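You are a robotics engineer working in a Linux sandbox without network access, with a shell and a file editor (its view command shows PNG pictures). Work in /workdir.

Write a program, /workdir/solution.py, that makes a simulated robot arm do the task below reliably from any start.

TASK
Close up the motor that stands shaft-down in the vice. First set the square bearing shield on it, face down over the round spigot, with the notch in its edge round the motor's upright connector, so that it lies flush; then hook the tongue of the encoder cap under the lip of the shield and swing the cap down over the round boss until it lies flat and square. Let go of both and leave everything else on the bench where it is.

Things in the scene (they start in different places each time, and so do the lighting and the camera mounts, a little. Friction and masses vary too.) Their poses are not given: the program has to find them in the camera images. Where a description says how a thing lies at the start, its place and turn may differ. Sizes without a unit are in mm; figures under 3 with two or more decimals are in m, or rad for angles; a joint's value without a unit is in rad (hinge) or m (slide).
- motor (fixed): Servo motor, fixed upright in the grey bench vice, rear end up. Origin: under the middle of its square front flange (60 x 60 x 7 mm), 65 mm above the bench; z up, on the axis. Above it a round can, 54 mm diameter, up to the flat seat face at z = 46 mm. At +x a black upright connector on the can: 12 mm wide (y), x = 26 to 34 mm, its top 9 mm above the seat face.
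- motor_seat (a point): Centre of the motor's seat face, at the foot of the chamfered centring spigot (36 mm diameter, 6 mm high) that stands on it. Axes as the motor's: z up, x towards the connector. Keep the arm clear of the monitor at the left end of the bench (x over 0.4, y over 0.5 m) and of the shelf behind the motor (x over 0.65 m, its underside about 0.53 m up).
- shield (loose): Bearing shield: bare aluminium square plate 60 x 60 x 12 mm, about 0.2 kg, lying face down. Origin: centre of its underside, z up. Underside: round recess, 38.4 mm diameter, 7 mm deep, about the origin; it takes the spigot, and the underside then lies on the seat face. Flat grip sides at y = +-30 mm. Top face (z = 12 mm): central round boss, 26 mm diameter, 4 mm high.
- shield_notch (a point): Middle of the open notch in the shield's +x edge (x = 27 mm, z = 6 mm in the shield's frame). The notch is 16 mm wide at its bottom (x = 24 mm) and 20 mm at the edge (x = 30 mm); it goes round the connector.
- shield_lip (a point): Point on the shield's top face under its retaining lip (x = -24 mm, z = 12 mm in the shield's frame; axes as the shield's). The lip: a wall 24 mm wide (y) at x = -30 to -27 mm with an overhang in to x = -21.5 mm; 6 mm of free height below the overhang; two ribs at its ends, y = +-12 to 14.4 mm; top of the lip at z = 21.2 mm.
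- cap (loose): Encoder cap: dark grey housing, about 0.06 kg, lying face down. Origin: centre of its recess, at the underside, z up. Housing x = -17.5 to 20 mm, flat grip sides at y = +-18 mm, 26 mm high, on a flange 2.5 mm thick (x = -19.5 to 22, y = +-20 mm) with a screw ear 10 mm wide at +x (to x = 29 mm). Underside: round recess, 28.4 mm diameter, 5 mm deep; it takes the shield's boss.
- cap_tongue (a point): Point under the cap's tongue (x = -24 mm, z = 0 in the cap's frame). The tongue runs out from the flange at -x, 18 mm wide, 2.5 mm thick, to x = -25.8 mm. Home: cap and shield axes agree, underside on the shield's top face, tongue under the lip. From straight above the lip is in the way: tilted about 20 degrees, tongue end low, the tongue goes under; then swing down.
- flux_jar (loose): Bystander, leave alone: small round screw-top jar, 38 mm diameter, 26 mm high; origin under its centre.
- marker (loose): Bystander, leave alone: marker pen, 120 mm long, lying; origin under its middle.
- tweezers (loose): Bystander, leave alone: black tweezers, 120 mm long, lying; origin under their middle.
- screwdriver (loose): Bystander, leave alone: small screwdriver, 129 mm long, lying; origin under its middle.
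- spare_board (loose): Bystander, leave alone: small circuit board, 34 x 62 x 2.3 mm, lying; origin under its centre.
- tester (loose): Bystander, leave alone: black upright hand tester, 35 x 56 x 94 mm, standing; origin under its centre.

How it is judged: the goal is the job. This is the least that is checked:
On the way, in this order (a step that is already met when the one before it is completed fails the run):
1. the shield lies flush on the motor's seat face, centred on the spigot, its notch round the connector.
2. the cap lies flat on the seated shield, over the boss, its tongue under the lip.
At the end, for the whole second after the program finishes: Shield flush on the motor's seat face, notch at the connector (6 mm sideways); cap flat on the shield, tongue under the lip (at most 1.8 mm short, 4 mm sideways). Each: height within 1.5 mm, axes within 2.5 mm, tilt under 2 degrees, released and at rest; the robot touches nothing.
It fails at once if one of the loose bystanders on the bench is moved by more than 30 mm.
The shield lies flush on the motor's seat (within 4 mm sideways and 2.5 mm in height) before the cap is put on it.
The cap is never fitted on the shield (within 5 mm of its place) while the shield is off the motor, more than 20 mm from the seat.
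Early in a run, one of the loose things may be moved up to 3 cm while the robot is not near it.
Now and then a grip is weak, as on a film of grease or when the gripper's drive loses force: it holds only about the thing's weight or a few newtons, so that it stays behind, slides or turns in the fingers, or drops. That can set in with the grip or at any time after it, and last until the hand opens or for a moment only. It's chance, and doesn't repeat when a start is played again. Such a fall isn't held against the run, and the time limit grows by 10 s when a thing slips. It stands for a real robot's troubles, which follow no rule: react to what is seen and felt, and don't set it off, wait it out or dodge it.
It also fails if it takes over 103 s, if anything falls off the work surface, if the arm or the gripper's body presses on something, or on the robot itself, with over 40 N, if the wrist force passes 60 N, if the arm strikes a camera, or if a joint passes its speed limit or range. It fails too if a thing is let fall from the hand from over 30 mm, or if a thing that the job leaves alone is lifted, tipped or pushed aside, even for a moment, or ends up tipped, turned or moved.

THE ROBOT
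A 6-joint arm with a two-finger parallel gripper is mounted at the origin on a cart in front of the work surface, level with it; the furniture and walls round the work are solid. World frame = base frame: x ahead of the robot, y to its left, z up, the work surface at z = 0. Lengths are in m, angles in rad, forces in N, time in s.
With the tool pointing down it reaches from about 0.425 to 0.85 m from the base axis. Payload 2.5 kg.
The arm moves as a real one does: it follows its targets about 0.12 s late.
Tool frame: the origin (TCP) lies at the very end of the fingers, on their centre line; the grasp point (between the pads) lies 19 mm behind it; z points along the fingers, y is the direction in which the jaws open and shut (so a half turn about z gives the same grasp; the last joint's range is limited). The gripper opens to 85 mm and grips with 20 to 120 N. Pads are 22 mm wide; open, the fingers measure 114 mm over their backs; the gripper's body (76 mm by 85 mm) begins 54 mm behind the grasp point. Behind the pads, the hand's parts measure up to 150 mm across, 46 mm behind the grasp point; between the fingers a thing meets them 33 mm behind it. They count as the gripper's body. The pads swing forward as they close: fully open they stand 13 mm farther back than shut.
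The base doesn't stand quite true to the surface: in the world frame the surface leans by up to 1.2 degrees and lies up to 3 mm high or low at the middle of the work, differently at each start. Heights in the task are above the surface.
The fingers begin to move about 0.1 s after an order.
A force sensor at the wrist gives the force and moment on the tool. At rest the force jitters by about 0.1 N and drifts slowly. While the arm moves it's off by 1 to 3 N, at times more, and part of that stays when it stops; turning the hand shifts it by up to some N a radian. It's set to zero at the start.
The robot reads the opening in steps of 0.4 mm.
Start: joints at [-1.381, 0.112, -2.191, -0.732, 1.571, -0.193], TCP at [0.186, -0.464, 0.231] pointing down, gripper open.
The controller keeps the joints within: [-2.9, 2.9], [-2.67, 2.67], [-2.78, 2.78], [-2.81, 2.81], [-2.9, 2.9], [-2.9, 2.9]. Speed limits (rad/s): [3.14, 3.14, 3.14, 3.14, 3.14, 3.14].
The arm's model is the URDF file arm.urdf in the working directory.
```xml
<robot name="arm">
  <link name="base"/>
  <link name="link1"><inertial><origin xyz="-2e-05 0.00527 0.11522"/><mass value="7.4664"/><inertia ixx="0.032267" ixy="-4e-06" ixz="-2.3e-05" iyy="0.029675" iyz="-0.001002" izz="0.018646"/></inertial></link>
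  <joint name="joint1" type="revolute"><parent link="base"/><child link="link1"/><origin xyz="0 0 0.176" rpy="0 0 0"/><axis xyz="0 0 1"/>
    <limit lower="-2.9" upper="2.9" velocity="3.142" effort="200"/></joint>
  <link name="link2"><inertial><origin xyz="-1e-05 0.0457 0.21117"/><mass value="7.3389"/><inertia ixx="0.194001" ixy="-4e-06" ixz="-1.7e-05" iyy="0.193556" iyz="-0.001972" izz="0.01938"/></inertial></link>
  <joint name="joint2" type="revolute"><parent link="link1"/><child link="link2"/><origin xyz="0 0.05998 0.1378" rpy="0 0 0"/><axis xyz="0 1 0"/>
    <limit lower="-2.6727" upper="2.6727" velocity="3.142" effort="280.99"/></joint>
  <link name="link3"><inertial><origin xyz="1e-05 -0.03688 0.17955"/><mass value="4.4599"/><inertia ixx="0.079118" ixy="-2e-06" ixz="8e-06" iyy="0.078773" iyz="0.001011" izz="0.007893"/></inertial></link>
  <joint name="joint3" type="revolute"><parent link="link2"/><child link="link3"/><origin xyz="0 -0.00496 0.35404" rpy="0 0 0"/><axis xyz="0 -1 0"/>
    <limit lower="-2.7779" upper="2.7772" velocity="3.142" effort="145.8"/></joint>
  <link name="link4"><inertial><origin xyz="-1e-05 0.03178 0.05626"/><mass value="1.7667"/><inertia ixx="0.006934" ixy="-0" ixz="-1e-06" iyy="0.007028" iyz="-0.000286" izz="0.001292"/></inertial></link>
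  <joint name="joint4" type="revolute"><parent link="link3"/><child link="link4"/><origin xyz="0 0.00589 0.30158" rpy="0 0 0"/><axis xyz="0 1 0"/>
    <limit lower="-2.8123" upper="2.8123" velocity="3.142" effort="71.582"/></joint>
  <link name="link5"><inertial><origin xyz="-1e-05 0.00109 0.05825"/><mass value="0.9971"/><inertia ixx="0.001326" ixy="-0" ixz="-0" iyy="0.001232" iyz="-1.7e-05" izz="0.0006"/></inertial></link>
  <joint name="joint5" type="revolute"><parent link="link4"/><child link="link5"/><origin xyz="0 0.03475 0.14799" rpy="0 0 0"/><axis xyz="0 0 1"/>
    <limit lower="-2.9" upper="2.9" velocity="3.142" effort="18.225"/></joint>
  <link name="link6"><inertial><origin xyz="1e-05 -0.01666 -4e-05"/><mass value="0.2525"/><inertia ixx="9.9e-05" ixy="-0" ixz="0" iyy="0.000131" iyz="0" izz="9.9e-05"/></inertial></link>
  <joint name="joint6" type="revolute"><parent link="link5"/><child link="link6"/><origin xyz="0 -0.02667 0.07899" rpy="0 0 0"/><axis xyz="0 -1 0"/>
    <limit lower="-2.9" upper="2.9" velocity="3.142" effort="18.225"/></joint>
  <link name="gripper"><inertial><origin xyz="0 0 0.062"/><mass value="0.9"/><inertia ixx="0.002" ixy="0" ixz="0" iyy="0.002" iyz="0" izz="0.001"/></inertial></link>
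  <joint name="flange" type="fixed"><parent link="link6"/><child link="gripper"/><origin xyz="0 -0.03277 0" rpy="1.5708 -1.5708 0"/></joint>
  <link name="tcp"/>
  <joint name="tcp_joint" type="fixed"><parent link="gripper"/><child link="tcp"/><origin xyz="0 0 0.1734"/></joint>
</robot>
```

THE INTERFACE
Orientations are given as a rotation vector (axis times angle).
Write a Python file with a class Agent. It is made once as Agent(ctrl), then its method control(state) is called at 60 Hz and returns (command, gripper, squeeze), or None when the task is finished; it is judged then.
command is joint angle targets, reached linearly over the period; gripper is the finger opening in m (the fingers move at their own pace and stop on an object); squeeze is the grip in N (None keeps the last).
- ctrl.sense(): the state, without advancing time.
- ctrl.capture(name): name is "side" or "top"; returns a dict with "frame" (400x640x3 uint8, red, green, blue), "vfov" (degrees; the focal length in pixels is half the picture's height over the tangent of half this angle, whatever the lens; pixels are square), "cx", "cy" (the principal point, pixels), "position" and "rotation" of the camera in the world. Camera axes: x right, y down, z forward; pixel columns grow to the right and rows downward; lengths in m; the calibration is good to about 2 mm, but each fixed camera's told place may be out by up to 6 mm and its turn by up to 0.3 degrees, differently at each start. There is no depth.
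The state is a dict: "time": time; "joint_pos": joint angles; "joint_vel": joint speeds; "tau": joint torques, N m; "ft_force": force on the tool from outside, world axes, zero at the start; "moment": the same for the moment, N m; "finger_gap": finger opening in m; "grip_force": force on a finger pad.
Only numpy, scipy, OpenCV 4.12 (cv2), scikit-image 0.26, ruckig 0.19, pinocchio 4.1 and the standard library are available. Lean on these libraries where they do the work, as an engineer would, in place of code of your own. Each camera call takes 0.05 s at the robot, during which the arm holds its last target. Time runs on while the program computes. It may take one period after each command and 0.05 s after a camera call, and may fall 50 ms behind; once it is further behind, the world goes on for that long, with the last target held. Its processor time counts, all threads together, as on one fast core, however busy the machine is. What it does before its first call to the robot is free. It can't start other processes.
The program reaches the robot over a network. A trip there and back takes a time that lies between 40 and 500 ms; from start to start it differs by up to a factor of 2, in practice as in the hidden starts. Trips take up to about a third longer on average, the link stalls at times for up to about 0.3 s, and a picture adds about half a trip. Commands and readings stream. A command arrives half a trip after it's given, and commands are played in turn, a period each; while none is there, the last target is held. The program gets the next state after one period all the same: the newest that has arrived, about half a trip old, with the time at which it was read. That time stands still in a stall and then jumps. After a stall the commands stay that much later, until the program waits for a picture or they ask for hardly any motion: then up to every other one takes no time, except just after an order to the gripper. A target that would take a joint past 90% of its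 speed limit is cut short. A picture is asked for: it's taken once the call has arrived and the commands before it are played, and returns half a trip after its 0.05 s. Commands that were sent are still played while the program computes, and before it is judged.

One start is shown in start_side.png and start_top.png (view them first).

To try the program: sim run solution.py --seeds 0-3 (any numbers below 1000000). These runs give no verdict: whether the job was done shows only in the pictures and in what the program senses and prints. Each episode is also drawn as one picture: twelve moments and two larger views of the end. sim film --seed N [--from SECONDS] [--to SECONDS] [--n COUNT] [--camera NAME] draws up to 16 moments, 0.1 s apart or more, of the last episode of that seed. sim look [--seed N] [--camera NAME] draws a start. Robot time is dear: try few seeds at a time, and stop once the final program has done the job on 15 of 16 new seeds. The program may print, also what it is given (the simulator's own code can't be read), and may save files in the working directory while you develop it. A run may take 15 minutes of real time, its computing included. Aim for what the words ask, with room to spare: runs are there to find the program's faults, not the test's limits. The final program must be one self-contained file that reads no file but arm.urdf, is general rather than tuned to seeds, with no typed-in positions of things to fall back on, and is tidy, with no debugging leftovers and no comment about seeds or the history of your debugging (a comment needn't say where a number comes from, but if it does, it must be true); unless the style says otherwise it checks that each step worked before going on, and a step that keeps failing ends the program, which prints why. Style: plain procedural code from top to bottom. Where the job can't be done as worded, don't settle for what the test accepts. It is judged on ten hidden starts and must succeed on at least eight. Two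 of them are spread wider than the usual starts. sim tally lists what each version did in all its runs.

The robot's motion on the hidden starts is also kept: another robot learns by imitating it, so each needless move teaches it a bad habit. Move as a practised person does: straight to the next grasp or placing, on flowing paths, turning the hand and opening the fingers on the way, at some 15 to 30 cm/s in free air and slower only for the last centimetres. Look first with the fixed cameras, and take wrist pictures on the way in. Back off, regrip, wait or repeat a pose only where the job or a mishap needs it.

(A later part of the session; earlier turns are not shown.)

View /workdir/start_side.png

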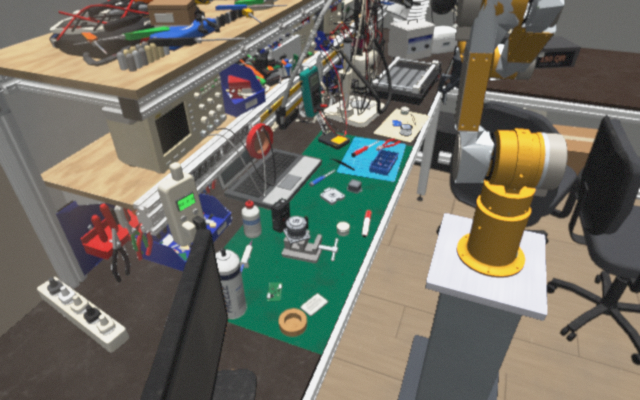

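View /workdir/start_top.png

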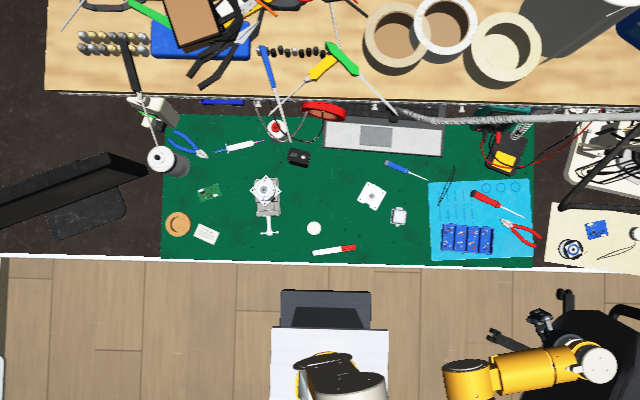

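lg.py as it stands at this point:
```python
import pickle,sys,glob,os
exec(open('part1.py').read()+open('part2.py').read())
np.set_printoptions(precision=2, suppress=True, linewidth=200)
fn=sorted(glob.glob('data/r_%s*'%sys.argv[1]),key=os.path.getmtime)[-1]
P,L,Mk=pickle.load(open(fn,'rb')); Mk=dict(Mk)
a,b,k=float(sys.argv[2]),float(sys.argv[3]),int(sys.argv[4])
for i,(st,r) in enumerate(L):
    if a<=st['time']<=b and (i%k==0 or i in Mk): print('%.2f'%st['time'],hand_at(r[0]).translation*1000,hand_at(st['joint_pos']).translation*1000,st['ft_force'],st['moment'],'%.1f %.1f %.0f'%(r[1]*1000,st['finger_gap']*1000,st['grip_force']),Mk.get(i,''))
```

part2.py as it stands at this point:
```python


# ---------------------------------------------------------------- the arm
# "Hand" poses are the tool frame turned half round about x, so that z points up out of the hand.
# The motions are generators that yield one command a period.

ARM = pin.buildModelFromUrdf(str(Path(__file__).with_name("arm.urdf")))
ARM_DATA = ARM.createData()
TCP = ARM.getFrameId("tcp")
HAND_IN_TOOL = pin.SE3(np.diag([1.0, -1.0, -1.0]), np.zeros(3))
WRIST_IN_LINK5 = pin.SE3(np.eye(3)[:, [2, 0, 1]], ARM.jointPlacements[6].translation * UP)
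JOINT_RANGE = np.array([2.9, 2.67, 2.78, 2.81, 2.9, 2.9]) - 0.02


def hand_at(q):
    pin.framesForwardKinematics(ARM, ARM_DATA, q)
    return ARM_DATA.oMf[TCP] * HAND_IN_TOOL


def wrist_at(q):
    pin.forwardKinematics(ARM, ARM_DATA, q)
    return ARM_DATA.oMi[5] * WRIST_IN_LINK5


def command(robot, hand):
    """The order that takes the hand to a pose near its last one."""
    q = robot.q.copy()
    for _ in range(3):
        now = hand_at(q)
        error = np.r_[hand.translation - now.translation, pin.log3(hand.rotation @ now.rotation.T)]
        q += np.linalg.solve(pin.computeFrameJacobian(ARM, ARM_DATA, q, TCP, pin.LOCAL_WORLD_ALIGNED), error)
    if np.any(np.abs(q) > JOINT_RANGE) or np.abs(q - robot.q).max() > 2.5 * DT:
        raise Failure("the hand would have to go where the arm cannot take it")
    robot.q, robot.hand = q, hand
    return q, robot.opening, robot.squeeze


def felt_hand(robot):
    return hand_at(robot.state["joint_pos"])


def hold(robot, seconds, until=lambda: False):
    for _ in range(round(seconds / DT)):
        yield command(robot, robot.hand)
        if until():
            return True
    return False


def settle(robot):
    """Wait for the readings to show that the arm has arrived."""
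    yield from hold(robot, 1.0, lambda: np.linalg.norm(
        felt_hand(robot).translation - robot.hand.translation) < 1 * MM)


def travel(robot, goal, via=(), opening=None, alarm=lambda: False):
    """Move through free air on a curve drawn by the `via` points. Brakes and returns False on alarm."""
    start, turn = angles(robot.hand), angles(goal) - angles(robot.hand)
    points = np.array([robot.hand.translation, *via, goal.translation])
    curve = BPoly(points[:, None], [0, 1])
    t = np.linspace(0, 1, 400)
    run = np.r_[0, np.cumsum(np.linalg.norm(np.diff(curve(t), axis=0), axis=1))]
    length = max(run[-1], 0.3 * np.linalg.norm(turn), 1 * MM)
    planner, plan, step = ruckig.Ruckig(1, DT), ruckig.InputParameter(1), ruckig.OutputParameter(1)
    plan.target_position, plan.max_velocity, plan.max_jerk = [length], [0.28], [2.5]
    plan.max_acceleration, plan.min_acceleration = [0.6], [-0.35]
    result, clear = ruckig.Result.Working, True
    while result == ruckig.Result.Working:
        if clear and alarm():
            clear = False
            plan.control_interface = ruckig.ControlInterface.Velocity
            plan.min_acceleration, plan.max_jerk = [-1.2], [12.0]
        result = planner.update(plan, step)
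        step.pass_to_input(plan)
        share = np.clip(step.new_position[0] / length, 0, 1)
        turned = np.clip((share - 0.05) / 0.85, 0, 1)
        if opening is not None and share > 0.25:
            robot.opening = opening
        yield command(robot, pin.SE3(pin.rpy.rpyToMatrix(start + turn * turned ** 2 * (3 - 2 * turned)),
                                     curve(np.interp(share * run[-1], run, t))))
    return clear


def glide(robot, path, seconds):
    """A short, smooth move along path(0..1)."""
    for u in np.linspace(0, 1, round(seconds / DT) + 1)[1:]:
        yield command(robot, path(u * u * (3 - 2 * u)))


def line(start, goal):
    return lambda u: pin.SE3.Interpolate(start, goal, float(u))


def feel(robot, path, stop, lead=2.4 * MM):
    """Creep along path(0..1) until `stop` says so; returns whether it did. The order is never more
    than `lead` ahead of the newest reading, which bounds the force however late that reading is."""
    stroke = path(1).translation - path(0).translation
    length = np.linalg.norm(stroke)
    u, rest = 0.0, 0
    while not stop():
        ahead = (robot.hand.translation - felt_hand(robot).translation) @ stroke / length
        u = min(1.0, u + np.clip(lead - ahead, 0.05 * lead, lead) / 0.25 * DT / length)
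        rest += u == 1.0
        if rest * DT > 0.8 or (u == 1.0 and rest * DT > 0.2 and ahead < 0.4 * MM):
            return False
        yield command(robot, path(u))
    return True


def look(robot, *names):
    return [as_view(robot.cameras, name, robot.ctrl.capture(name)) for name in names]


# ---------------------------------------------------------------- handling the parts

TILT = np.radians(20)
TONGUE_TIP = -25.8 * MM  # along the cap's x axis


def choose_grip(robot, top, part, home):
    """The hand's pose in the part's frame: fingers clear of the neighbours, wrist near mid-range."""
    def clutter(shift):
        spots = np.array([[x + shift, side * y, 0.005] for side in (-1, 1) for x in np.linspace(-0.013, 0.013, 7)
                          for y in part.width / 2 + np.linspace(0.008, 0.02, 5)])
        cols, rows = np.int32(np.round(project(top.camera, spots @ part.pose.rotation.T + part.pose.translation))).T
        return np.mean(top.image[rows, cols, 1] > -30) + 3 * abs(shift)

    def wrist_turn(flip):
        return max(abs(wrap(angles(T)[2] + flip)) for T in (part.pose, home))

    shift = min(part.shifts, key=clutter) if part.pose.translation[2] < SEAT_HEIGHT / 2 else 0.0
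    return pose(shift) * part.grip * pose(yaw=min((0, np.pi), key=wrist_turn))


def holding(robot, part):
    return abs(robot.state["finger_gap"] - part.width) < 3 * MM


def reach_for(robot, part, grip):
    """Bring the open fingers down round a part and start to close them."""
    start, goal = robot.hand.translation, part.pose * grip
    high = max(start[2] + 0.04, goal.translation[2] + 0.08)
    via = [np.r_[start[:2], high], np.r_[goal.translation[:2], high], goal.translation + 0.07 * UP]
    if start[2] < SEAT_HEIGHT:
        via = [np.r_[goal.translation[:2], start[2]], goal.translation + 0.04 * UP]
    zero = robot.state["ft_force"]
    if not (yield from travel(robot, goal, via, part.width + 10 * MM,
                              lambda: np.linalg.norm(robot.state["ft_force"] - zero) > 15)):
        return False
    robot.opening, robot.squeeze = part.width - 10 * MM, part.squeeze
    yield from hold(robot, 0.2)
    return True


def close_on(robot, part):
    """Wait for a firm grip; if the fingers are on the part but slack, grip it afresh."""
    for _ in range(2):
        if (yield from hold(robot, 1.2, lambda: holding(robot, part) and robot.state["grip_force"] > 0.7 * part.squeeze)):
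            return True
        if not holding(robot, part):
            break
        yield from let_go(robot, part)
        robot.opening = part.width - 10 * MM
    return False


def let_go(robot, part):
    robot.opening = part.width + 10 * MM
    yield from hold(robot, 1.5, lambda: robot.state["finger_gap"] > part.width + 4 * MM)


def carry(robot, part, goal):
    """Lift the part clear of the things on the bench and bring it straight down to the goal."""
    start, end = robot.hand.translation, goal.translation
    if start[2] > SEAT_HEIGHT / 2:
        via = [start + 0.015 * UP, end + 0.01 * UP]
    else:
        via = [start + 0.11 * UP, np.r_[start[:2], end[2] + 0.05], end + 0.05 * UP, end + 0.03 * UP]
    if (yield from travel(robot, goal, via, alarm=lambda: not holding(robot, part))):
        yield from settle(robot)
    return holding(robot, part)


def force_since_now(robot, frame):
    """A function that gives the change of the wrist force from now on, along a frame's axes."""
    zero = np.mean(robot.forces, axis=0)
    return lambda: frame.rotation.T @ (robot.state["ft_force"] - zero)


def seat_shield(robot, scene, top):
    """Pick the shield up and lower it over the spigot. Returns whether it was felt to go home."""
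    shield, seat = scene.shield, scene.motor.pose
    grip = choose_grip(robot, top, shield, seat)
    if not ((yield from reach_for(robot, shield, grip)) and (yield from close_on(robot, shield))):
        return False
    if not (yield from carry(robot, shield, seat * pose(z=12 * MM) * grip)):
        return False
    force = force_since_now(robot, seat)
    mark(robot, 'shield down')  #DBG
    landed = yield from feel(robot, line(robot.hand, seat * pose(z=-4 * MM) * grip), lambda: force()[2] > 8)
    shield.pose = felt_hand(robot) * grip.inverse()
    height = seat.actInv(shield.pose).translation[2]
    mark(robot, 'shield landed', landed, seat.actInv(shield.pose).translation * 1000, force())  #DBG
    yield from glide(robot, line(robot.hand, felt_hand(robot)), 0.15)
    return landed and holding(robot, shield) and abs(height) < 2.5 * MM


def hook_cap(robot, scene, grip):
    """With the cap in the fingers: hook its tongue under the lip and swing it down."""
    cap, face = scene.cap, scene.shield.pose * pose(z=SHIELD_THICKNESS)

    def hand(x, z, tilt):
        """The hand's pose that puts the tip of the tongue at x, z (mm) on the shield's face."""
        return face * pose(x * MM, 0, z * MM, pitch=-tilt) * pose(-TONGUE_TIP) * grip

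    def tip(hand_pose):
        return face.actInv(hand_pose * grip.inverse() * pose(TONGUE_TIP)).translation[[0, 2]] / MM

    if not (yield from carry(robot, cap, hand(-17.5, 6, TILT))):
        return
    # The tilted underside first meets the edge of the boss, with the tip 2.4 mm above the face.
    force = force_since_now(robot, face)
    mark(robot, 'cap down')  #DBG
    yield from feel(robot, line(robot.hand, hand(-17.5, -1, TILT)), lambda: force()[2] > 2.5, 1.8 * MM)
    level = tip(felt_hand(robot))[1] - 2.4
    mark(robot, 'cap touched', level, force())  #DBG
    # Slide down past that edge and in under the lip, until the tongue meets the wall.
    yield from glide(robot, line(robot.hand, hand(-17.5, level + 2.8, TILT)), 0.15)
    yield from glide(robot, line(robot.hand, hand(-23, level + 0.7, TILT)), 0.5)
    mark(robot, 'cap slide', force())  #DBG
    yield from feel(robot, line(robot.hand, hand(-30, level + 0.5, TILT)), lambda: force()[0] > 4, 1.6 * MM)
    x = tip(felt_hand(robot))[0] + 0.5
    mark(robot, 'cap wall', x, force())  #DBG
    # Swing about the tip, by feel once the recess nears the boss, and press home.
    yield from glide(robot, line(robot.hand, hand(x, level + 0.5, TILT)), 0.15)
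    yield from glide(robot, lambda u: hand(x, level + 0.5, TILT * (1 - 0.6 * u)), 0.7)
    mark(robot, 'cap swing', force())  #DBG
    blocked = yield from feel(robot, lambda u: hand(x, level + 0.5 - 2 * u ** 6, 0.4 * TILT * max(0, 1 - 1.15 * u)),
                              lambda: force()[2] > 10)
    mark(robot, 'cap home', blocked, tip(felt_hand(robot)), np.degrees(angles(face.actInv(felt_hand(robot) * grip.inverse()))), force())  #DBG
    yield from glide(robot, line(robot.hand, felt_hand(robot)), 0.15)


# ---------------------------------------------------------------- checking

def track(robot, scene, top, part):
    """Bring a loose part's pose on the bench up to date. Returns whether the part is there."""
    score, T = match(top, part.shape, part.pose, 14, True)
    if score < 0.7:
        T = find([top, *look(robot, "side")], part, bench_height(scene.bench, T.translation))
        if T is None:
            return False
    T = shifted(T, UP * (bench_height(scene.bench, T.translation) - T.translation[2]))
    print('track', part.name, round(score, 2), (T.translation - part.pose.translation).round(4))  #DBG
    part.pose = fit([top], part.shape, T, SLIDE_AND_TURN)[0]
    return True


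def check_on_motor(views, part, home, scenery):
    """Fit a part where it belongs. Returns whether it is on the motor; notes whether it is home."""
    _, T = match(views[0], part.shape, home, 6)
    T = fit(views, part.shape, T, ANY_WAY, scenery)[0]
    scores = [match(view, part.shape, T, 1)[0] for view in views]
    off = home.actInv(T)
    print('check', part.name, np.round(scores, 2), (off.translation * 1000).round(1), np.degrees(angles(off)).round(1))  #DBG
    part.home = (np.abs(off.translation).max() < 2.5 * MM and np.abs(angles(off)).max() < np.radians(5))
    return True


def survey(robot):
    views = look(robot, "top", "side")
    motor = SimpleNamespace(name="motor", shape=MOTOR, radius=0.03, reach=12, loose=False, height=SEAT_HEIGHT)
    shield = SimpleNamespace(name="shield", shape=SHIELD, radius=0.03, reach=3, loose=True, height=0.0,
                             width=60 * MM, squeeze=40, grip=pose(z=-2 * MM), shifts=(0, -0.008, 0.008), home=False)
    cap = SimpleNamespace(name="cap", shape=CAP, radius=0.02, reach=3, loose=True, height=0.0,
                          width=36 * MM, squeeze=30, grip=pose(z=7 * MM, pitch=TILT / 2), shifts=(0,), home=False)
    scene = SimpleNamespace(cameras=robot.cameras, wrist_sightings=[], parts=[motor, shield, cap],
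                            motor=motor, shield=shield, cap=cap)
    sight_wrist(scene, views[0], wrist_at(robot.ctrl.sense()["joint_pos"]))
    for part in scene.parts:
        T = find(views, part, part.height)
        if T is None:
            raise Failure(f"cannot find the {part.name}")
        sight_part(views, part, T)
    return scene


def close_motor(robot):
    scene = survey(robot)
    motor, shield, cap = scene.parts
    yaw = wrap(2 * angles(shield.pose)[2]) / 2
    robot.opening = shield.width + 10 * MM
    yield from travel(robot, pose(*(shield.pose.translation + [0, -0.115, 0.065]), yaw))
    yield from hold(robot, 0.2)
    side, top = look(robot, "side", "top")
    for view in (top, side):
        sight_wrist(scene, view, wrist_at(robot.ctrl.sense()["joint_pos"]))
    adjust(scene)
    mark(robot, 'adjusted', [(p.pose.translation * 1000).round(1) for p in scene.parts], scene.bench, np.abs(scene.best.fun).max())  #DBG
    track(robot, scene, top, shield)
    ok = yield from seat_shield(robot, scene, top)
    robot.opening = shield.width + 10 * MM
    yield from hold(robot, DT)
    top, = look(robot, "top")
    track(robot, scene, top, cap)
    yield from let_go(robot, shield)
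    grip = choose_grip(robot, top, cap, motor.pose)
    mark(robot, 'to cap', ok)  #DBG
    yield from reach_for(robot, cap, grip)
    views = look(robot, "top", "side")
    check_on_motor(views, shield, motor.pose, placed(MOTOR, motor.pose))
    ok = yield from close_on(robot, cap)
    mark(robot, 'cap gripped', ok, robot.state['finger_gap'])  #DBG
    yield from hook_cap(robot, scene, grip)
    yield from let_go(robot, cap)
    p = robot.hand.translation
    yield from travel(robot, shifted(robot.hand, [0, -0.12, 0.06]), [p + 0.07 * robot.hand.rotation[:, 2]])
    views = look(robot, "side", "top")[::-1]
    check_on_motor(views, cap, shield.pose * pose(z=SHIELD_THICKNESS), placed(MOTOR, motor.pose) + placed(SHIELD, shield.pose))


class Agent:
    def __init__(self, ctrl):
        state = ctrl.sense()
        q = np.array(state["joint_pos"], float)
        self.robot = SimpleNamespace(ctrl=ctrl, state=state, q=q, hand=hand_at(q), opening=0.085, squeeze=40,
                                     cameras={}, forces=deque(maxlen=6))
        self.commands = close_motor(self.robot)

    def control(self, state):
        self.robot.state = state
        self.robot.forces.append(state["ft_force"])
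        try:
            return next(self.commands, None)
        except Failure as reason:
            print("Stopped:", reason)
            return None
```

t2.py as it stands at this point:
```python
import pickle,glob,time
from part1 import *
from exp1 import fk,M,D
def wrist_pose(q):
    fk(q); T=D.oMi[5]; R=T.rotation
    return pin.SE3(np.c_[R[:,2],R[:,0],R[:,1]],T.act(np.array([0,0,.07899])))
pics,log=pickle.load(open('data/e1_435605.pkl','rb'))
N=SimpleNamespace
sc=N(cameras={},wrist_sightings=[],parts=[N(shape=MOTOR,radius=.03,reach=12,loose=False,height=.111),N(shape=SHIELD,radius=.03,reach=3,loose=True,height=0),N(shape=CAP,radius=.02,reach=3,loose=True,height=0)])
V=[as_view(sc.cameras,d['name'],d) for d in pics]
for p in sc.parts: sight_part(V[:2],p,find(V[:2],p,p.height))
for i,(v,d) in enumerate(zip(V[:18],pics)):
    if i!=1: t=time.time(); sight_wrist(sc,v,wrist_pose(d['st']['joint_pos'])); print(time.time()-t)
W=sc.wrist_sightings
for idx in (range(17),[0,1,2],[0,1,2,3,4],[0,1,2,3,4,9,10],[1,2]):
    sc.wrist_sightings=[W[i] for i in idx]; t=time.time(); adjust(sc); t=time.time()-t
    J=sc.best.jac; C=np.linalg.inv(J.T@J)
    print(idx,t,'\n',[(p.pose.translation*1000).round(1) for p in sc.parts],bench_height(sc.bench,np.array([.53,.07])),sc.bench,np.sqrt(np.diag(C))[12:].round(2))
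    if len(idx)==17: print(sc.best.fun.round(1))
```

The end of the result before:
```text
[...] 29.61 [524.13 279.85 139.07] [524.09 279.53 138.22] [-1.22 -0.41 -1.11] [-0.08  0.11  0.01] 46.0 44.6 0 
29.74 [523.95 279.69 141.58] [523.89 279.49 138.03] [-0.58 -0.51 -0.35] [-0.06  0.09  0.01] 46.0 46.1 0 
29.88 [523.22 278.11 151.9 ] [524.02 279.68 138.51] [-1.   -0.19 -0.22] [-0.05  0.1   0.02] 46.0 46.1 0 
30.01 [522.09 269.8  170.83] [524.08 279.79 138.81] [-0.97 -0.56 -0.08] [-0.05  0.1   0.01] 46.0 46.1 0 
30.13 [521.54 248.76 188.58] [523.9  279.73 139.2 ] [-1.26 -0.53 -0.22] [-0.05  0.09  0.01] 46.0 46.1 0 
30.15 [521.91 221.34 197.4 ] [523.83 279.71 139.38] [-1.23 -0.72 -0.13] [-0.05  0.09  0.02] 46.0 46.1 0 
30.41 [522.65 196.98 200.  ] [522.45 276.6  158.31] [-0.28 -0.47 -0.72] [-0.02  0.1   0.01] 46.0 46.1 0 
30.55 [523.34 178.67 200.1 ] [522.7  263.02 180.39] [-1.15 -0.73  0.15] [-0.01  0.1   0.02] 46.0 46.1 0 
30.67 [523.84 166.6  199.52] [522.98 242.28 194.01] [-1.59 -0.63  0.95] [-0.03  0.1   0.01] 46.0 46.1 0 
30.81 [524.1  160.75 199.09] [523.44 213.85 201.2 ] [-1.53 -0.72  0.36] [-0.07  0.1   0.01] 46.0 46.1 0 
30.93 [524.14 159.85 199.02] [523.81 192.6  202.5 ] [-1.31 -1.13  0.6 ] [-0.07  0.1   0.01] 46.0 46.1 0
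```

```bash
cd /workdir; cat > jt.py <<'E'
import pickle,sys,glob,os,numpy as np
np.set_printoptions(precision=2, suppress=True, linewidth=200)
fn=sorted(glob.glob('data/r_%s*'%sys.argv[1]),key=os.path.getmtime)[-1]
P,L,Mk=pickle.load(open(fn,'rb'))
a,b=float(sys.argv[2]),float(sys.argv[3])
I=[i for i,(s,r) in enumerate(L) if a<=s['time']<=b]
q0=L[I[0]][1][0]
import cv2
im=np.full((1200,1600,3),255,np.uint8)
for j in range(6):
    c=np.array([L[i][1][0][j] for i in I]); m=np.array([L[i+15][0]['joint_pos'][j] for i in I])
    for y,col,sc in (((c-c.mean())/np.ptp(c)*180,(200,0,0),1),((m-c)*1000*20,(0,0,255),1),(0*c,(150,150,150),1)):
        cv2.polylines(im,[np.int32(np.c_[np.linspace(0,1599,len(I)),100+200*j-np.clip(y,-100,100)])],False,col)
    cv2.putText(im,'j%d range %.1f mrad; red: error, +-5 mrad'%(j+1,np.ptp(c)*1000),(5,200*j+15),0,.5,(0,0,0))
cv2.imwrite('t.png',im)
E
python3 jt.py 4356 20.7 29
```

View /workdir/t.png

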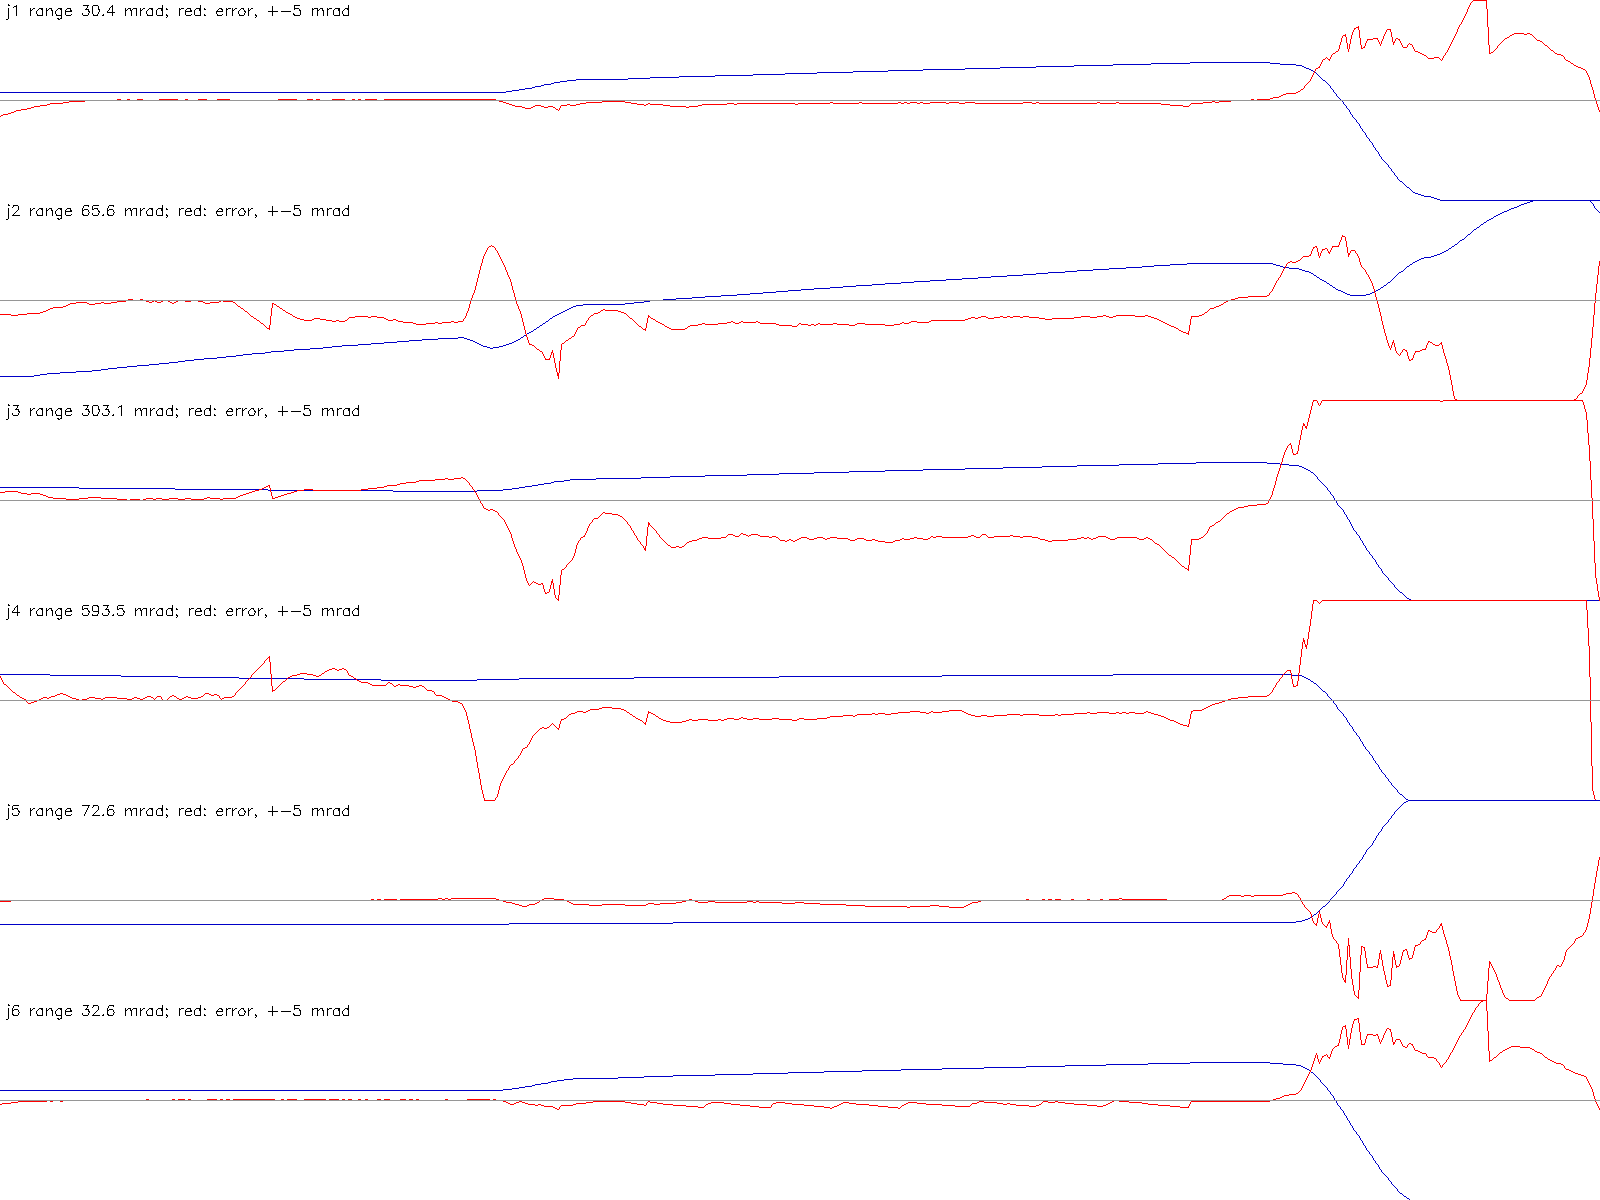

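```bash
cd /workdir; python3 - <<'E'
s=open('part2.py').read()
head=s[:s.index('def travel(')]
tail=s[s.index('class Agent:'):]
open('part2.py','w').write(head+'''def force_since_now(robot, frame):
    """A function that gives the change of the wrist force from now on, along a frame's axes."""
    zero = np.mean(robot.forces, axis=0)
    return lambda: frame.rotation.T @ (np.mean(list(robot.forces)[-2:], axis=0) - zero)


def travel(robot, goal, via=None, opening=None, alarm=lambda: False):
    """Move through free air: straight to the first `via` point, on a Bezier curve to the last one,
    turning the hand meanwhile, and straight on to the goal. Brakes and returns False at a bump or alarm."""
    start, turn = angles(robot.hand), angles(goal) - angles(robot.hand)
    ends = [robot.hand.translation.copy(), goal.translation]
    curve = BPoly(np.array(via or ends)[:, None], [0, 1])
    points = np.vstack([ends[0], curve(np.linspace(0, 1, 300)), ends[1]])
    run = np.r_[0, np.cumsum(np.linalg.norm(np.diff(points, axis=0), axis=1) + 1e-9)]
    slowing = max(1.0, 0.25 * np.linalg.norm(turn) / (run[-2] - run[1]))
    planner, plan, step = ruckig.Ruckig(1, DT), ruckig.InputParameter(1), ruckig.OutputParameter(1)
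    plan.target_position, plan.max_velocity, plan.max_jerk = [run[-1] * slowing], [0.27], [2.0]
    plan.max_acceleration, plan.min_acceleration = [0.5], [-0.3]
    force = force_since_now(robot, goal)
    result, clear = ruckig.Result.Working, True
    while result == ruckig.Result.Working:
        if clear and (alarm() or np.linalg.norm(force()) > 22):
            clear = False
            plan.control_interface = ruckig.ControlInterface.Velocity
            plan.min_acceleration, plan.max_jerk = [-1.2], [12.0]
        result = planner.update(plan, step)
        step.pass_to_input(plan)
        done = step.new_position[0] / slowing
        turned = np.interp(done, run[[1, -2]], [0, 1])
        if opening is not None and turned > 0.1:
            robot.opening = opening
        yield command(robot, pin.SE3(pin.rpy.rpyToMatrix(start + turn * ease(turned)),
                                     np.array([np.interp(done, run, axis) for axis in points.T])))
    return clear


def ease(u):
    return u * u * (3 - 2 * u)


def at_height(point, z):
    return np.r_[point[:2], z]


def line(start, goal):
    return lambda u: pin.SE3.Interpolate(start, goal, float(u))


def glide(robot, path, seconds, stop=lambda: False):
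    """A short, smooth move along path(0..1), cut short if `stop` says so; returns whether it did."""
    for u in np.linspace(0, 1, round(seconds / DT) + 1)[1:]:
        if stop():
            return True
        yield command(robot, path(ease(u)))
    return False


def feel(robot, goal, stop, lead):
    """Creep towards the goal until `stop` says so; returns whether it did. The order stays within about
    `lead` of the newest reading, which bounds the force however late that reading is."""
    path, stroke = line(robot.hand, goal), goal.translation - robot.hand.translation
    length = np.linalg.norm(stroke)
    u = 0.0
    while u < 1:
        if stop():
            return True
        ahead = (robot.hand.translation - felt_hand(robot).translation) @ stroke / length
        u = min(1.0, u + np.clip(lead - ahead, 0.05 * lead, lead) / 0.25 * DT / length)
        yield command(robot, path(u))
    return (yield from hold(robot, 0.35, stop))


def look(robot, *names):
    return [as_view(robot.cameras, name, robot.ctrl.capture(name)) for name in names]


# ---------------------------------------------------------------- handling the parts

TILT = np.radians(20)
TONGUE_TIP = -25.8  # mm along the cap's x axis
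FINGER_PLAY = 10 * MM


def on_motor(T):
    return T.translation[2] > SEAT_HEIGHT / 2


def holding(robot, part):
    return abs(robot.state["finger_gap"] - part.width) < 3 * MM


def choose_grip(top, part, home):
    """The hand's pose in the part's frame: fingers clear of the neighbours, wrist near mid-range."""
    def clutter(shift):
        spots = np.array([[x + shift, side * y, 0.005] for side in (-1, 1) for x in np.linspace(-0.013, 0.013, 7)
                          for y in part.width / 2 + np.linspace(0.008, 0.02, 5)])
        cols, rows = np.int32(np.round(project(top.camera, spots @ part.pose.rotation.T + part.pose.translation))).T
        return np.mean(top.image[rows, cols, 1] > -30) + 3 * abs(shift)

    def wrist_turn(flip):
        return max(abs(wrap(angles(T)[2] + flip)) for T in (part.pose, home))

    shift = 0.0 if on_motor(part.pose) else min(part.shifts, key=clutter)
    return pose(shift) * part.grip * pose(yaw=min((0, np.pi), key=wrist_turn))


def reach_for(robot, part, grip):
    """Bring the open fingers down round a part and start to close them."""
    goal = part.pose * grip
    start, end = robot.hand.translation, goal.translation
    above = end + 0.033 * UP
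    if robot.at_motor or start[2] < above[2]:
        high = max(start[2], end[2]) + 0.05
        via = [start + 0.025 * UP, at_height(start, high), at_height(end, high - 0.01), above]
    else:
        via = [start, at_height(end, start[2]), above]
    robot.at_motor = False
    if not (yield from travel(robot, goal, via, part.width + FINGER_PLAY)):
        return False
    yield from hold(robot, 0.1)
    robot.opening, robot.squeeze = part.width - FINGER_PLAY, part.squeeze
    yield from hold(robot, 0.1)
    return True


def close_on(robot, part, grip):
    """Wait for a firm grip, and grip afresh if the fingers stay slack on the part.
    Returns the hand's pose in the part's frame as it came out, or None if there is no grip."""
    for _ in range(2):
        yield from hold(robot, 1.2, lambda: holding(robot, part))
        if (yield from hold(robot, 0.4, lambda: robot.state["grip_force"] > 0.7 * part.squeeze)):
            error = part.pose.actInv(felt_hand(robot)).translation - grip.translation
            mark(robot, part.name + ' gripped', error * 1000, robot.state["grip_force"], robot.state["finger_gap"])  #DBG
            return shifted(grip, error * [1, 0, 1]) if holding(robot, part) else None
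        mark(robot, part.name + ' SLACK', robot.state["grip_force"], robot.state["finger_gap"])  #DBG
        if not holding(robot, part):
            break
        yield from let_go(robot, part)
        robot.opening = part.width - FINGER_PLAY
    return None


def let_go(robot, part):
    robot.opening = part.width + FINGER_PLAY
    yield from hold(robot, 1.5, lambda: robot.state["finger_gap"] > part.width + 4 * MM)


def carry(robot, part, goal):
    """Lift the part over the things on the bench and bring it straight down to a goal on the motor.
    Returns whether it is still in the fingers."""
    start, end = robot.hand.translation, goal.translation
    high = max(start[2], end[2]) + 0.015
    if on_motor(robot.hand):
        via = [at_height(start, high - 0.01), at_height(start, high), at_height(end, high), end + 0.005 * UP]
    else:
        via = [start + 0.01 * UP, start + 0.11 * UP, at_height(start, high + 0.03), at_height(end, high + 0.03),
               end + 0.01 * UP]
    arrived = yield from travel(robot, goal, via, alarm=lambda: not holding(robot, part))
    robot.at_motor = np.linalg.norm(robot.hand.translation - end) < 0.03
    if holding(robot, part) and not (arrived or robot.at_motor):
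        raise Failure(f"bumped into something while carrying the {part.name}")
    yield from settle(robot)
    mark(robot, part.name + ' carried', arrived, robot.state["grip_force"], robot.state["finger_gap"])  #DBG
    return holding(robot, part)


def ease_off(robot):
    """Take the pressure off: order the hand to stay where the contact has stopped it."""
    error = felt_hand(robot).translation - robot.hand.translation
    yield from glide(robot, line(robot.hand, shifted(robot.hand, error * UP)), 0.12)


def seat_shield(robot, scene, grip):
    """With the shield in the fingers: lower it over the spigot. Returns whether it was felt to go home."""
    shield, seat = scene.shield, scene.motor.pose
    seat = seat * INJECT.pop('shield', pose())  #DBG
    if not (yield from carry(robot, shield, seat * pose(z=12 * MM) * grip)):
        return False
    force = force_since_now(robot, seat)
    landed = yield from feel(robot, seat * pose(z=-4 * MM) * grip, lambda: force()[2] > 7, 3 * MM)
    mark(robot, 'shield landed', landed, seat.actInv(felt_hand(robot) * grip.inverse()).translation * 1000, force())  #DBG
    yield from ease_off(robot)
    shield.pose = robot.hand * grip.inverse()
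    return landed and holding(robot, shield) and abs(seat.actInv(shield.pose).translation[2]) < 2.5 * MM


def hook_cap(robot, scene, grip):
    """With the cap in the fingers: hook its tongue under the lip and swing it down."""
    cap, face = scene.cap, scene.shield.pose * pose(z=SHIELD_THICKNESS)
    face = face * INJECT.pop('cap', pose())  #DBG

    def hand(x, z, tilt=TILT):
        """The hand's pose that puts the tip of the tongue at x, z (mm) over the shield's face."""
        return face * pose(x * MM, 0, z * MM, pitch=-tilt) * pose(-TONGUE_TIP * MM) * grip

    def tip():
        return face.actInv(felt_hand(robot) * grip.inverse() * pose(TONGUE_TIP * MM)).translation / MM

    x, _, z = tip()
    if on_motor(robot.hand) and x < -20 and z < 4:  # half fitted by an earlier try: unhook it first
        yield from glide(robot, line(robot.hand, hand(x + 0.5, z + 0.5)), 1.2)
        yield from glide(robot, line(robot.hand, hand(-17.5, 5)), 0.8)
    elif not (yield from carry(robot, cap, hand(-17.5, 5))):
        return
    robot.at_motor = True
    # The tilted underside first meets the edge of the boss, with the tip 2.4 mm above the face.
    force = force_since_now(robot, face)
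    touched = yield from feel(robot, hand(-17.5, -0.5), lambda: force()[2] > 2, 2 * MM)
    level = tip()[2] - 2.1 if touched else 0.0
    mark(robot, 'cap touched', touched, level, force())  #DBG
    # Slide down past that edge and in under the lip. The wall is only touched: the shield tips easily.
    yield from glide(robot, line(robot.hand, hand(-17.5, level + 3)), 0.15)
    yield from glide(robot, line(robot.hand, hand(-23.5, level + 0.8)), 0.6)
    wall = yield from feel(robot, hand(-26.5, level + 0.7), lambda: force()[0] > 2 + 0.4 * force()[2], 2 * MM)
    x = tip()[0] + 0.4 if wall else -26.0
    mark(robot, 'cap wall', wall, tip(), force())  #DBG
    # Swing about the tip, and press home.
    swing = line(hand(0, 0).inverse() * hand(0, 0), hand(x, level + 0.7).inverse() * robot.hand)
    blocked = yield from glide(robot, lambda u: hand(x, level + 0.7, TILT * (1 - u)) * swing(max(0, 1 - 5 * u)),
                               2.2, lambda: force()[2] > 15)
    mark(robot, 'cap swung', blocked, tip(), force())  #DBG
    force = force_since_now(robot, face) if abs(force()[2]) < 2 else force
    if not blocked:
        yield from feel(robot, hand(x, level - 3, 0), lambda: force()[2] > 5, 2.5 * MM)
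    mark(robot, 'cap home', tip(), np.degrees(angles(face.actInv(felt_hand(robot) * grip.inverse()))), force())  #DBG
    yield from ease_off(robot)


def stand_back(robot, part):
    """Open the hand and take it out of the cameras' way: just beside the motor, or, if the part
    never got there, beyond the place where it lay."""
    yield from let_go(robot, part)
    start = robot.hand.translation
    if robot.at_motor and holding_before(robot):
        end = start + [0, -0.13, 0.06]
    else:
        end = at_height(part.pose.translation + [0, -0.13, 0], 0.13)
    high = max(start[2] + 0.05, end[2])
    via = [start + 0.028 * UP, at_height(start, high), at_height(end, high), end]
    robot.at_motor = False
    yield from travel(robot, pose(*end, angles(robot.hand)[2]), via)


# ---------------------------------------------------------------- finding and checking the parts

def on_bench(scene, T):
    return pose(*at_height(T.translation, bench_height(scene.bench, T.translation)), angles(T)[2])


def track(robot, scene, top, part):
    """Bring a part's pose on the bench up to date, in case it has been moved."""
    score, T = match(top, part.shape, part.pose, 14, True)
    if score < 0.72:
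        T = find([top, *look(robot, "side")], part, part.pose.translation[2])
        if T is None:
            raise Failure(f"the {part.name} is no longer to be seen on the bench")
    T = on_bench(scene, fit([top], part.shape, on_bench(scene, T), SLIDE_AND_TURN)[0])
    print('track', part.name, round(score, 2), ((T.translation - part.pose.translation)*1000).round(1))  #DBG
    part.pose = T


def home_of(scene, part):
    """Where a part belongs, and the pieces of what it lies on there."""
    motor = placed(MOTOR, scene.motor.pose)
    if part is scene.shield:
        return scene.motor.pose, motor
    return scene.shield.pose * pose(z=SHIELD_THICKNESS), motor + placed(SHIELD, scene.shield.pose)


def fit_on_motor(views, scene, part, turns):
    """The part's pose if it is seen on top of the motor, else None."""
    home, scenery = home_of(scene, part)
    _, T = max((match(views[0], part.shape, home * pose(yaw=turn), 5) for turn in turns), key=lambda m: m[0])
    T = fit(views, part.shape, T, ANY_WAY, scenery)[0]
    scores = [match(view, part.shape, T, 1)[0] for view in views]
    off = home.actInv(T)  #DBG
    print('check', part.name, np.round(scores, 2), (off.translation * 1000).round(1), np.degrees(angles(off)).round(1))  #DBG
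    return T if sum(scores) > 1.2 else None


def is_home(scene, part, T):
    if T is None:
        return False
    off = home_of(scene, part)[0].actInv(T)
    return np.all(np.abs(off.translation) < [2.5 * MM, 2.5 * MM, 2 * MM]) and np.all(np.abs(angles(off)) < np.radians([4, 4, 7]))


def review(views, scene, part):
    """See what has become of a part: home, askew on the motor, or back on the bench."""
    T = fit_on_motor(views, scene, part, [0.0])
    part.home = is_home(scene, part, T)
    if part.home:
        part.pose = T
        return
    T = find(views, part, scene.bench[0])
    if T is not None:
        part.pose = on_bench(scene, fit(views[:1], part.shape, on_bench(scene, T), SLIDE_AND_TURN)[0])
        return
    T = fit_on_motor(views, scene, part, np.radians(np.arange(-90, 91, 15)))
    if T is None:
        raise Failure(f"the {part.name} is neither on the motor nor face down on the bench")
    part.pose = pose(*T.translation, angles(T)[2], angles(T)[1])


def survey(robot):
    """Find the three parts from where the arm starts."""
    views = look(robot, "top", "side")
    motor = SimpleNamespace(name="motor", shape=MOTOR, radius=0.03, reach=12, loose=False, height=SEAT_HEIGHT)
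    shield = SimpleNamespace(name="shield", shape=SHIELD, radius=0.03, reach=3, loose=True, height=0.0,
                             width=60 * MM, squeeze=40, grip=pose(z=-2 * MM), shifts=(0, -0.008, 0.008),
                             home=False, tries=0)
    cap = SimpleNamespace(name="cap", shape=CAP, radius=0.02, reach=3, loose=True, height=0.0,
                          width=36 * MM, squeeze=30, grip=pose(z=7 * MM, pitch=TILT / 2), shifts=(0,),
                          home=False, tries=0)
    scene = SimpleNamespace(cameras=robot.cameras, wrist_sightings=[], parts=[motor, shield, cap],
                            motor=motor, shield=shield, cap=cap)
    sight_wrist(scene, views[0], wrist_at(robot.ctrl.sense()["joint_pos"]))
    for part in scene.parts:
        T = find(views, part, part.height)
        if T is None:
            raise Failure(f"cannot find the {part.name}")
        sight_part(views, part, T)
    return scene


def approach(robot, scene):
    """Stop just short of the shield, to calibrate the cameras on the wrist and look at the shield again."""
    shield = scene.shield
    grip = pose(yaw=np.pi if abs(angles(shield.pose)[2]) > np.pi / 2 else 0.0)
    yield from travel(robot, shifted(shield.pose * grip, [0, -0.115, 0.065]), opening=shield.width + FINGER_PLAY)
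    yield from hold(robot, 0.15)
    side, top = look(robot, "side", "top")
    wrist = wrist_at(robot.ctrl.sense()["joint_pos"])
    if not (sight_wrist(scene, top, wrist) and sight_wrist(scene, side, wrist)):
        raise Failure("cannot see the wrist well enough to calibrate the cameras")
    adjust(scene)
    mark(robot, 'adjusted', [(p.pose.translation * 1000).round(1) for p in scene.parts], scene.bench, np.abs(scene.best.fun).max().round(1))  #DBG
    track(robot, scene, top, shield)
    return top


# ---------------------------------------------------------------- the job

MOST_TRIES = 4


def close_motor(robot):
    scene = survey(robot)
    shield, cap = scene.shield, scene.cap
    top = yield from approach(robot, scene)
    while not cap.home:
        part = cap if shield.home else shield
        part.tries += 1
        if part.tries > MOST_TRIES:
            raise Failure(f"the {part.name} did not go on in {MOST_TRIES} tries")
        grip = choose_grip(top, part, scene.motor.pose)
        reached = yield from reach_for(robot, part, grip)

        if part is cap and not on_motor(cap.pose):  # while the fingers close, see that the shield lies flush
            views = look(robot, "top", "side")
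            seen = fit_on_motor(views, scene, shield, [0.0])
            print('hand-based', scene.motor.pose.actInv(shield.pose).translation * 1000)  #DBG
            if not is_home(scene, shield, seen):
                yield from let_go(robot, cap)
                review(views, scene, shield)
                continue

        grip = (yield from close_on(robot, part, grip)) if reached else None
        if grip is not None and part is cap:
            yield from hook_cap(robot, scene, grip)
        elif grip is not None and (yield from seat_shield(robot, scene, grip)):
            shield.home = True
            robot.opening = shield.width + FINGER_PLAY
            yield from hold(robot, 0.05)
            top, = look(robot, "top")  # while the fingers open, look at the cap again
            track(robot, scene, top, cap)
            yield from let_go(robot, shield)
            continue

        yield from stand_back(robot, part)
        top, side = look(robot, "side", "top")[::-1]
        review([top, side], scene, part)
        if part is shield and shield.home:
            track(robot, scene, top, cap)
    print("The shield and the cap are on the motor.")


'''.replace("robot.at_motor and holding_before(robot)","robot.at_motor")+tail.replace("cameras={},","at_motor=False, cameras={},"))
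E
echo "INJECT={}" >> dbg.py
cat part1.py part2.py dbg.py > dev.py; sim run dev.py --seeds 0-3
```

```text
seed 0: ran (30.08 s, 1.65 s of it while the program computed)
  peaks (forces smoothed over 0.04 s; joint_speed as a share of its limit): {'wrist_N': 21.18, 'joint_speed': 0.37}
  printed:
    wrist 0.88
    wrist 0.81
    wrist 0.92
    4.56 adjusted [array([519.2, 276.4, 115.4]), array([462.9, -35.5,   1.6]), array([ 479.2, -170.4,    0.4])] [0.002 0.001 0.009] 1.6
    track shield 0.98 [-0. -0. -0.]
    7.11 shield gripped [-0.658  0.551  1.024] 44.01172578334808 0.05868
    9.80 shield carried True 45.390598475933075 0.05868
    12.10 shield landed True [-0.619  0.148  0.681] [ 4.663 -0.679  7.677]
    track cap 0.98 [ 0. -0. -0.]
    check shield [0.83 0.9 ] [-0.8  0.1  0.4] [ 0.6  0.2 -0.4]
    hand-based [-0.     0.     0.683]
    16.32 cap gripped [-0.132  1.109  0.94 ] 32.4645870923996 0.03528
    19.48 cap carried True 31.708492040634155 0.03528
    20.57 cap touched True 0.04413437730995273 [-0.448  0.283  2.052]
    22.52 cap wall False [-26.249  -0.014   0.678] [ 0.21  -0.213  0.243]
    24.73 cap swung False [-26.499   0.052   1.512] [ 0.54  -0.22   0.041]
    25.64 cap home [-26.817   0.15    0.388] [0.034 0.166 0.003] [0.743 0.094 5.205]
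    check cap [0.77 0.78] [-0.8  0.4 -1.1] [-0.7 -0.7  0.4]
    The shield and the cap are on the motor.
    /workdir/data/r_435605_18418.pkl
seed 1: ran (39.89 s, 2.66 s of it while the program computed)
  peaks (forces smoothed over 0.04 s; joint_speed as a share of its limit): {'wrist_N': 19.59, 'joint_speed': 0.3}
  printed:
    wrist 0.86
    wrist 0.81
    wrist 0.9
    4.60 adjusted [array([554.1, 281.7, 111.7]), array([472.1, -79.7,   1.6]), array([ 563.4, -200.2,    1.4])] [ 0.001 -0.005 -0.001] 1.2
    track shield 0.98 [-0.  0.  0.]
    7.40 shield gripped [-0.751  0.053  1.046] 43.27942058444023 0.05868
    8.96 shield carried False 0.0 0.05004
    check shield [0.23 0.23] [ 7.1  2.2 -2.4] [-7.6  1.8  0. ]
    14.83 shield gripped [-0.969  0.119  1.228] 46.41485899686813 0.05868
    17.95 shield carried True 46.204031109809875 0.05868
    21.12 shield landed True [-0.703  0.477 -0.841] [ 4.237 -0.405  7.74 ]
    track cap 0.97 [-0.  0.  0.]
    check shield [0.88 0.92] [-1.2 -0.4 -0.5] [-0.1 -0.4 -0.6]
    hand-based [ 0.     0.    -0.838]
    25.93 cap gripped [-0.605  0.409  0.776] 34.514281153678894 0.03528
    29.34 cap carried True 33.792099952697754 0.03528
    30.23 cap touched True 1.5000860833836493 [-0.77   0.17   2.071]
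    32.38 cap wall False [-26.41   -0.004   2.187] [-0.339 -0.214  0.361]
    34.58 cap swung False [-26.756   0.382   4.203] [0.231 0.062 1.158]
    35.51 cap home [-26.787   0.25    1.439] [0.053 0.163 0.003] [ 1.252 -0.424  5.271]
    check cap [0.68 0.75] [-2.   0.1 -0.2] [-0.8 -0.8 -1.1]
    The shield and the cap are on the motor.
    /workdir/data/r_459522_18433.pkl
seed 2: ran (29.69 s, 1.3 s of it while the program computed)
  peaks (forces smoothed over 0.04 s; joint_speed as a share of its limit): {'wrist_N': 28.4, 'joint_speed': 0.66}
  printed:
    wrist 0.87
    wrist 0.84
    wrist 0.91
    4.07 adjusted [array([493.8, 216.4, 113. ]), array([ 527.2, -152.9,   -2.8]), array([562.2, -24.5,  -1.1])] [-0.001  0.001  0.013] 1.5
    track shield 0.97 [-0. -0. -0.]
    6.79 shield gripped [-0.797  0.14   1.081] 43.534457087516785 0.05868
    9.72 shield carried True 45.513780266046524 0.05868
    12.33 shield landed True [-0.308 -0.136  0.253] [4.998 1.804 7.716]
    track cap 0.97 [ 9.5 27.1  0.4]
    check shield [0.88 0.78] [-1.  -0.2  0.2] [-0.2  0.1  0.3]
    hand-based [0.    0.    0.255]
    16.07 cap gripped [-0.3    0.751  0.85 ] 33.39939057826996 0.03528
    18.64 cap carried True 32.5724458694458 0.03528
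    20.30 cap touched True -0.8700477443654246 [0.17  0.321 2.192]
    22.43 cap wall False [-26.384  -0.017  -0.246] [0.436 0.53  0.387]
    24.63 cap swung False [-27.273   0.044   1.372] [0.515 0.314 0.458]
    25.25 cap home [-26.905  -0.267   0.14 ] [-0.055  0.183  0.002] [0.242 0.228 5.048]
    check cap [0.76 0.73] [-1.4  1.5 -0.7] [ 2.6  0.1 -2. ]
    The shield and the cap are on the motor.
    /workdir/data/r_415796_18419.pkl
seed 3: ran (29.36 s, 1.43 s of it while the program computed)
  peaks (forces smoothed over 0.04 s; joint_speed as a share of its limit): {'wrist_N': 14.09, 'joint_speed': 0.52}
  printed:
    wrist 0.86
    wrist 0.85
    wrist 0.88
    4.04 adjusted [array([432.9, 239.3, 107. ]), array([ 528.9, -157.7,   -2.1]), array([473. , -17. ,  -2.8])] [-0.003  0.002 -0.004] 1.1
    track shield 0.98 [-0. -0.  0.]
    6.78 shield gripped [-0.77   0.223  1.042] 43.8310182094574 0.05868
    9.85 shield carried True 45.321339815855026 0.05868
    11.23 shield landed True [-0.146 -0.245  6.254] [ 5.289 -0.777  7.509]
    check shield [0.82 0.92] [-0.7  0.2  0.5] [ 1.2  1.8 -0.1]
    track cap 0.92 [-0. -0.  0.]
    check shield [0.83 0.92] [-0.7  0.2  0.5] [ 1.2  1.9 -0.1]
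    hand-based [-0.681  0.203  0.47 ]
    17.06 cap gripped [-0.774  0.551  0.801] 34.29279863834381 0.03528
    19.59 cap carried True 33.4983891248703 0.03528
    20.61 cap touched True 0.6326193935966384 [-0.125 -0.403  2.284]
    22.61 cap wall True [-25.943   0.003   1.026] [ 2.817 -0.292  1.437]
    24.82 cap swung False [-26.655  -0.706   1.967] [ 4.242 -0.291 -0.237]
    25.16 cap home [-26.714  -0.611   2.324] [-0.068  0.191  0.036] [-0.032 -1.546  5.16 ]
    check cap [0.66 0.84] [-0.7  1.2 -0.4] [ 0.  -1.2 -1.2]
    The shield and the cap are on the motor.
    /workdir/data/r_406393_18420.pkl
seed 0 drawn, picture: /workdir/pics/film_23_0.png
seed 1 drawn, picture: /workdir/pics/film_23_1.png
seed 2 drawn, picture: /workdir/pics/film_23_2.png
seed 3 drawn, picture: /workdir/pics/film_23_3.png
4 run
```

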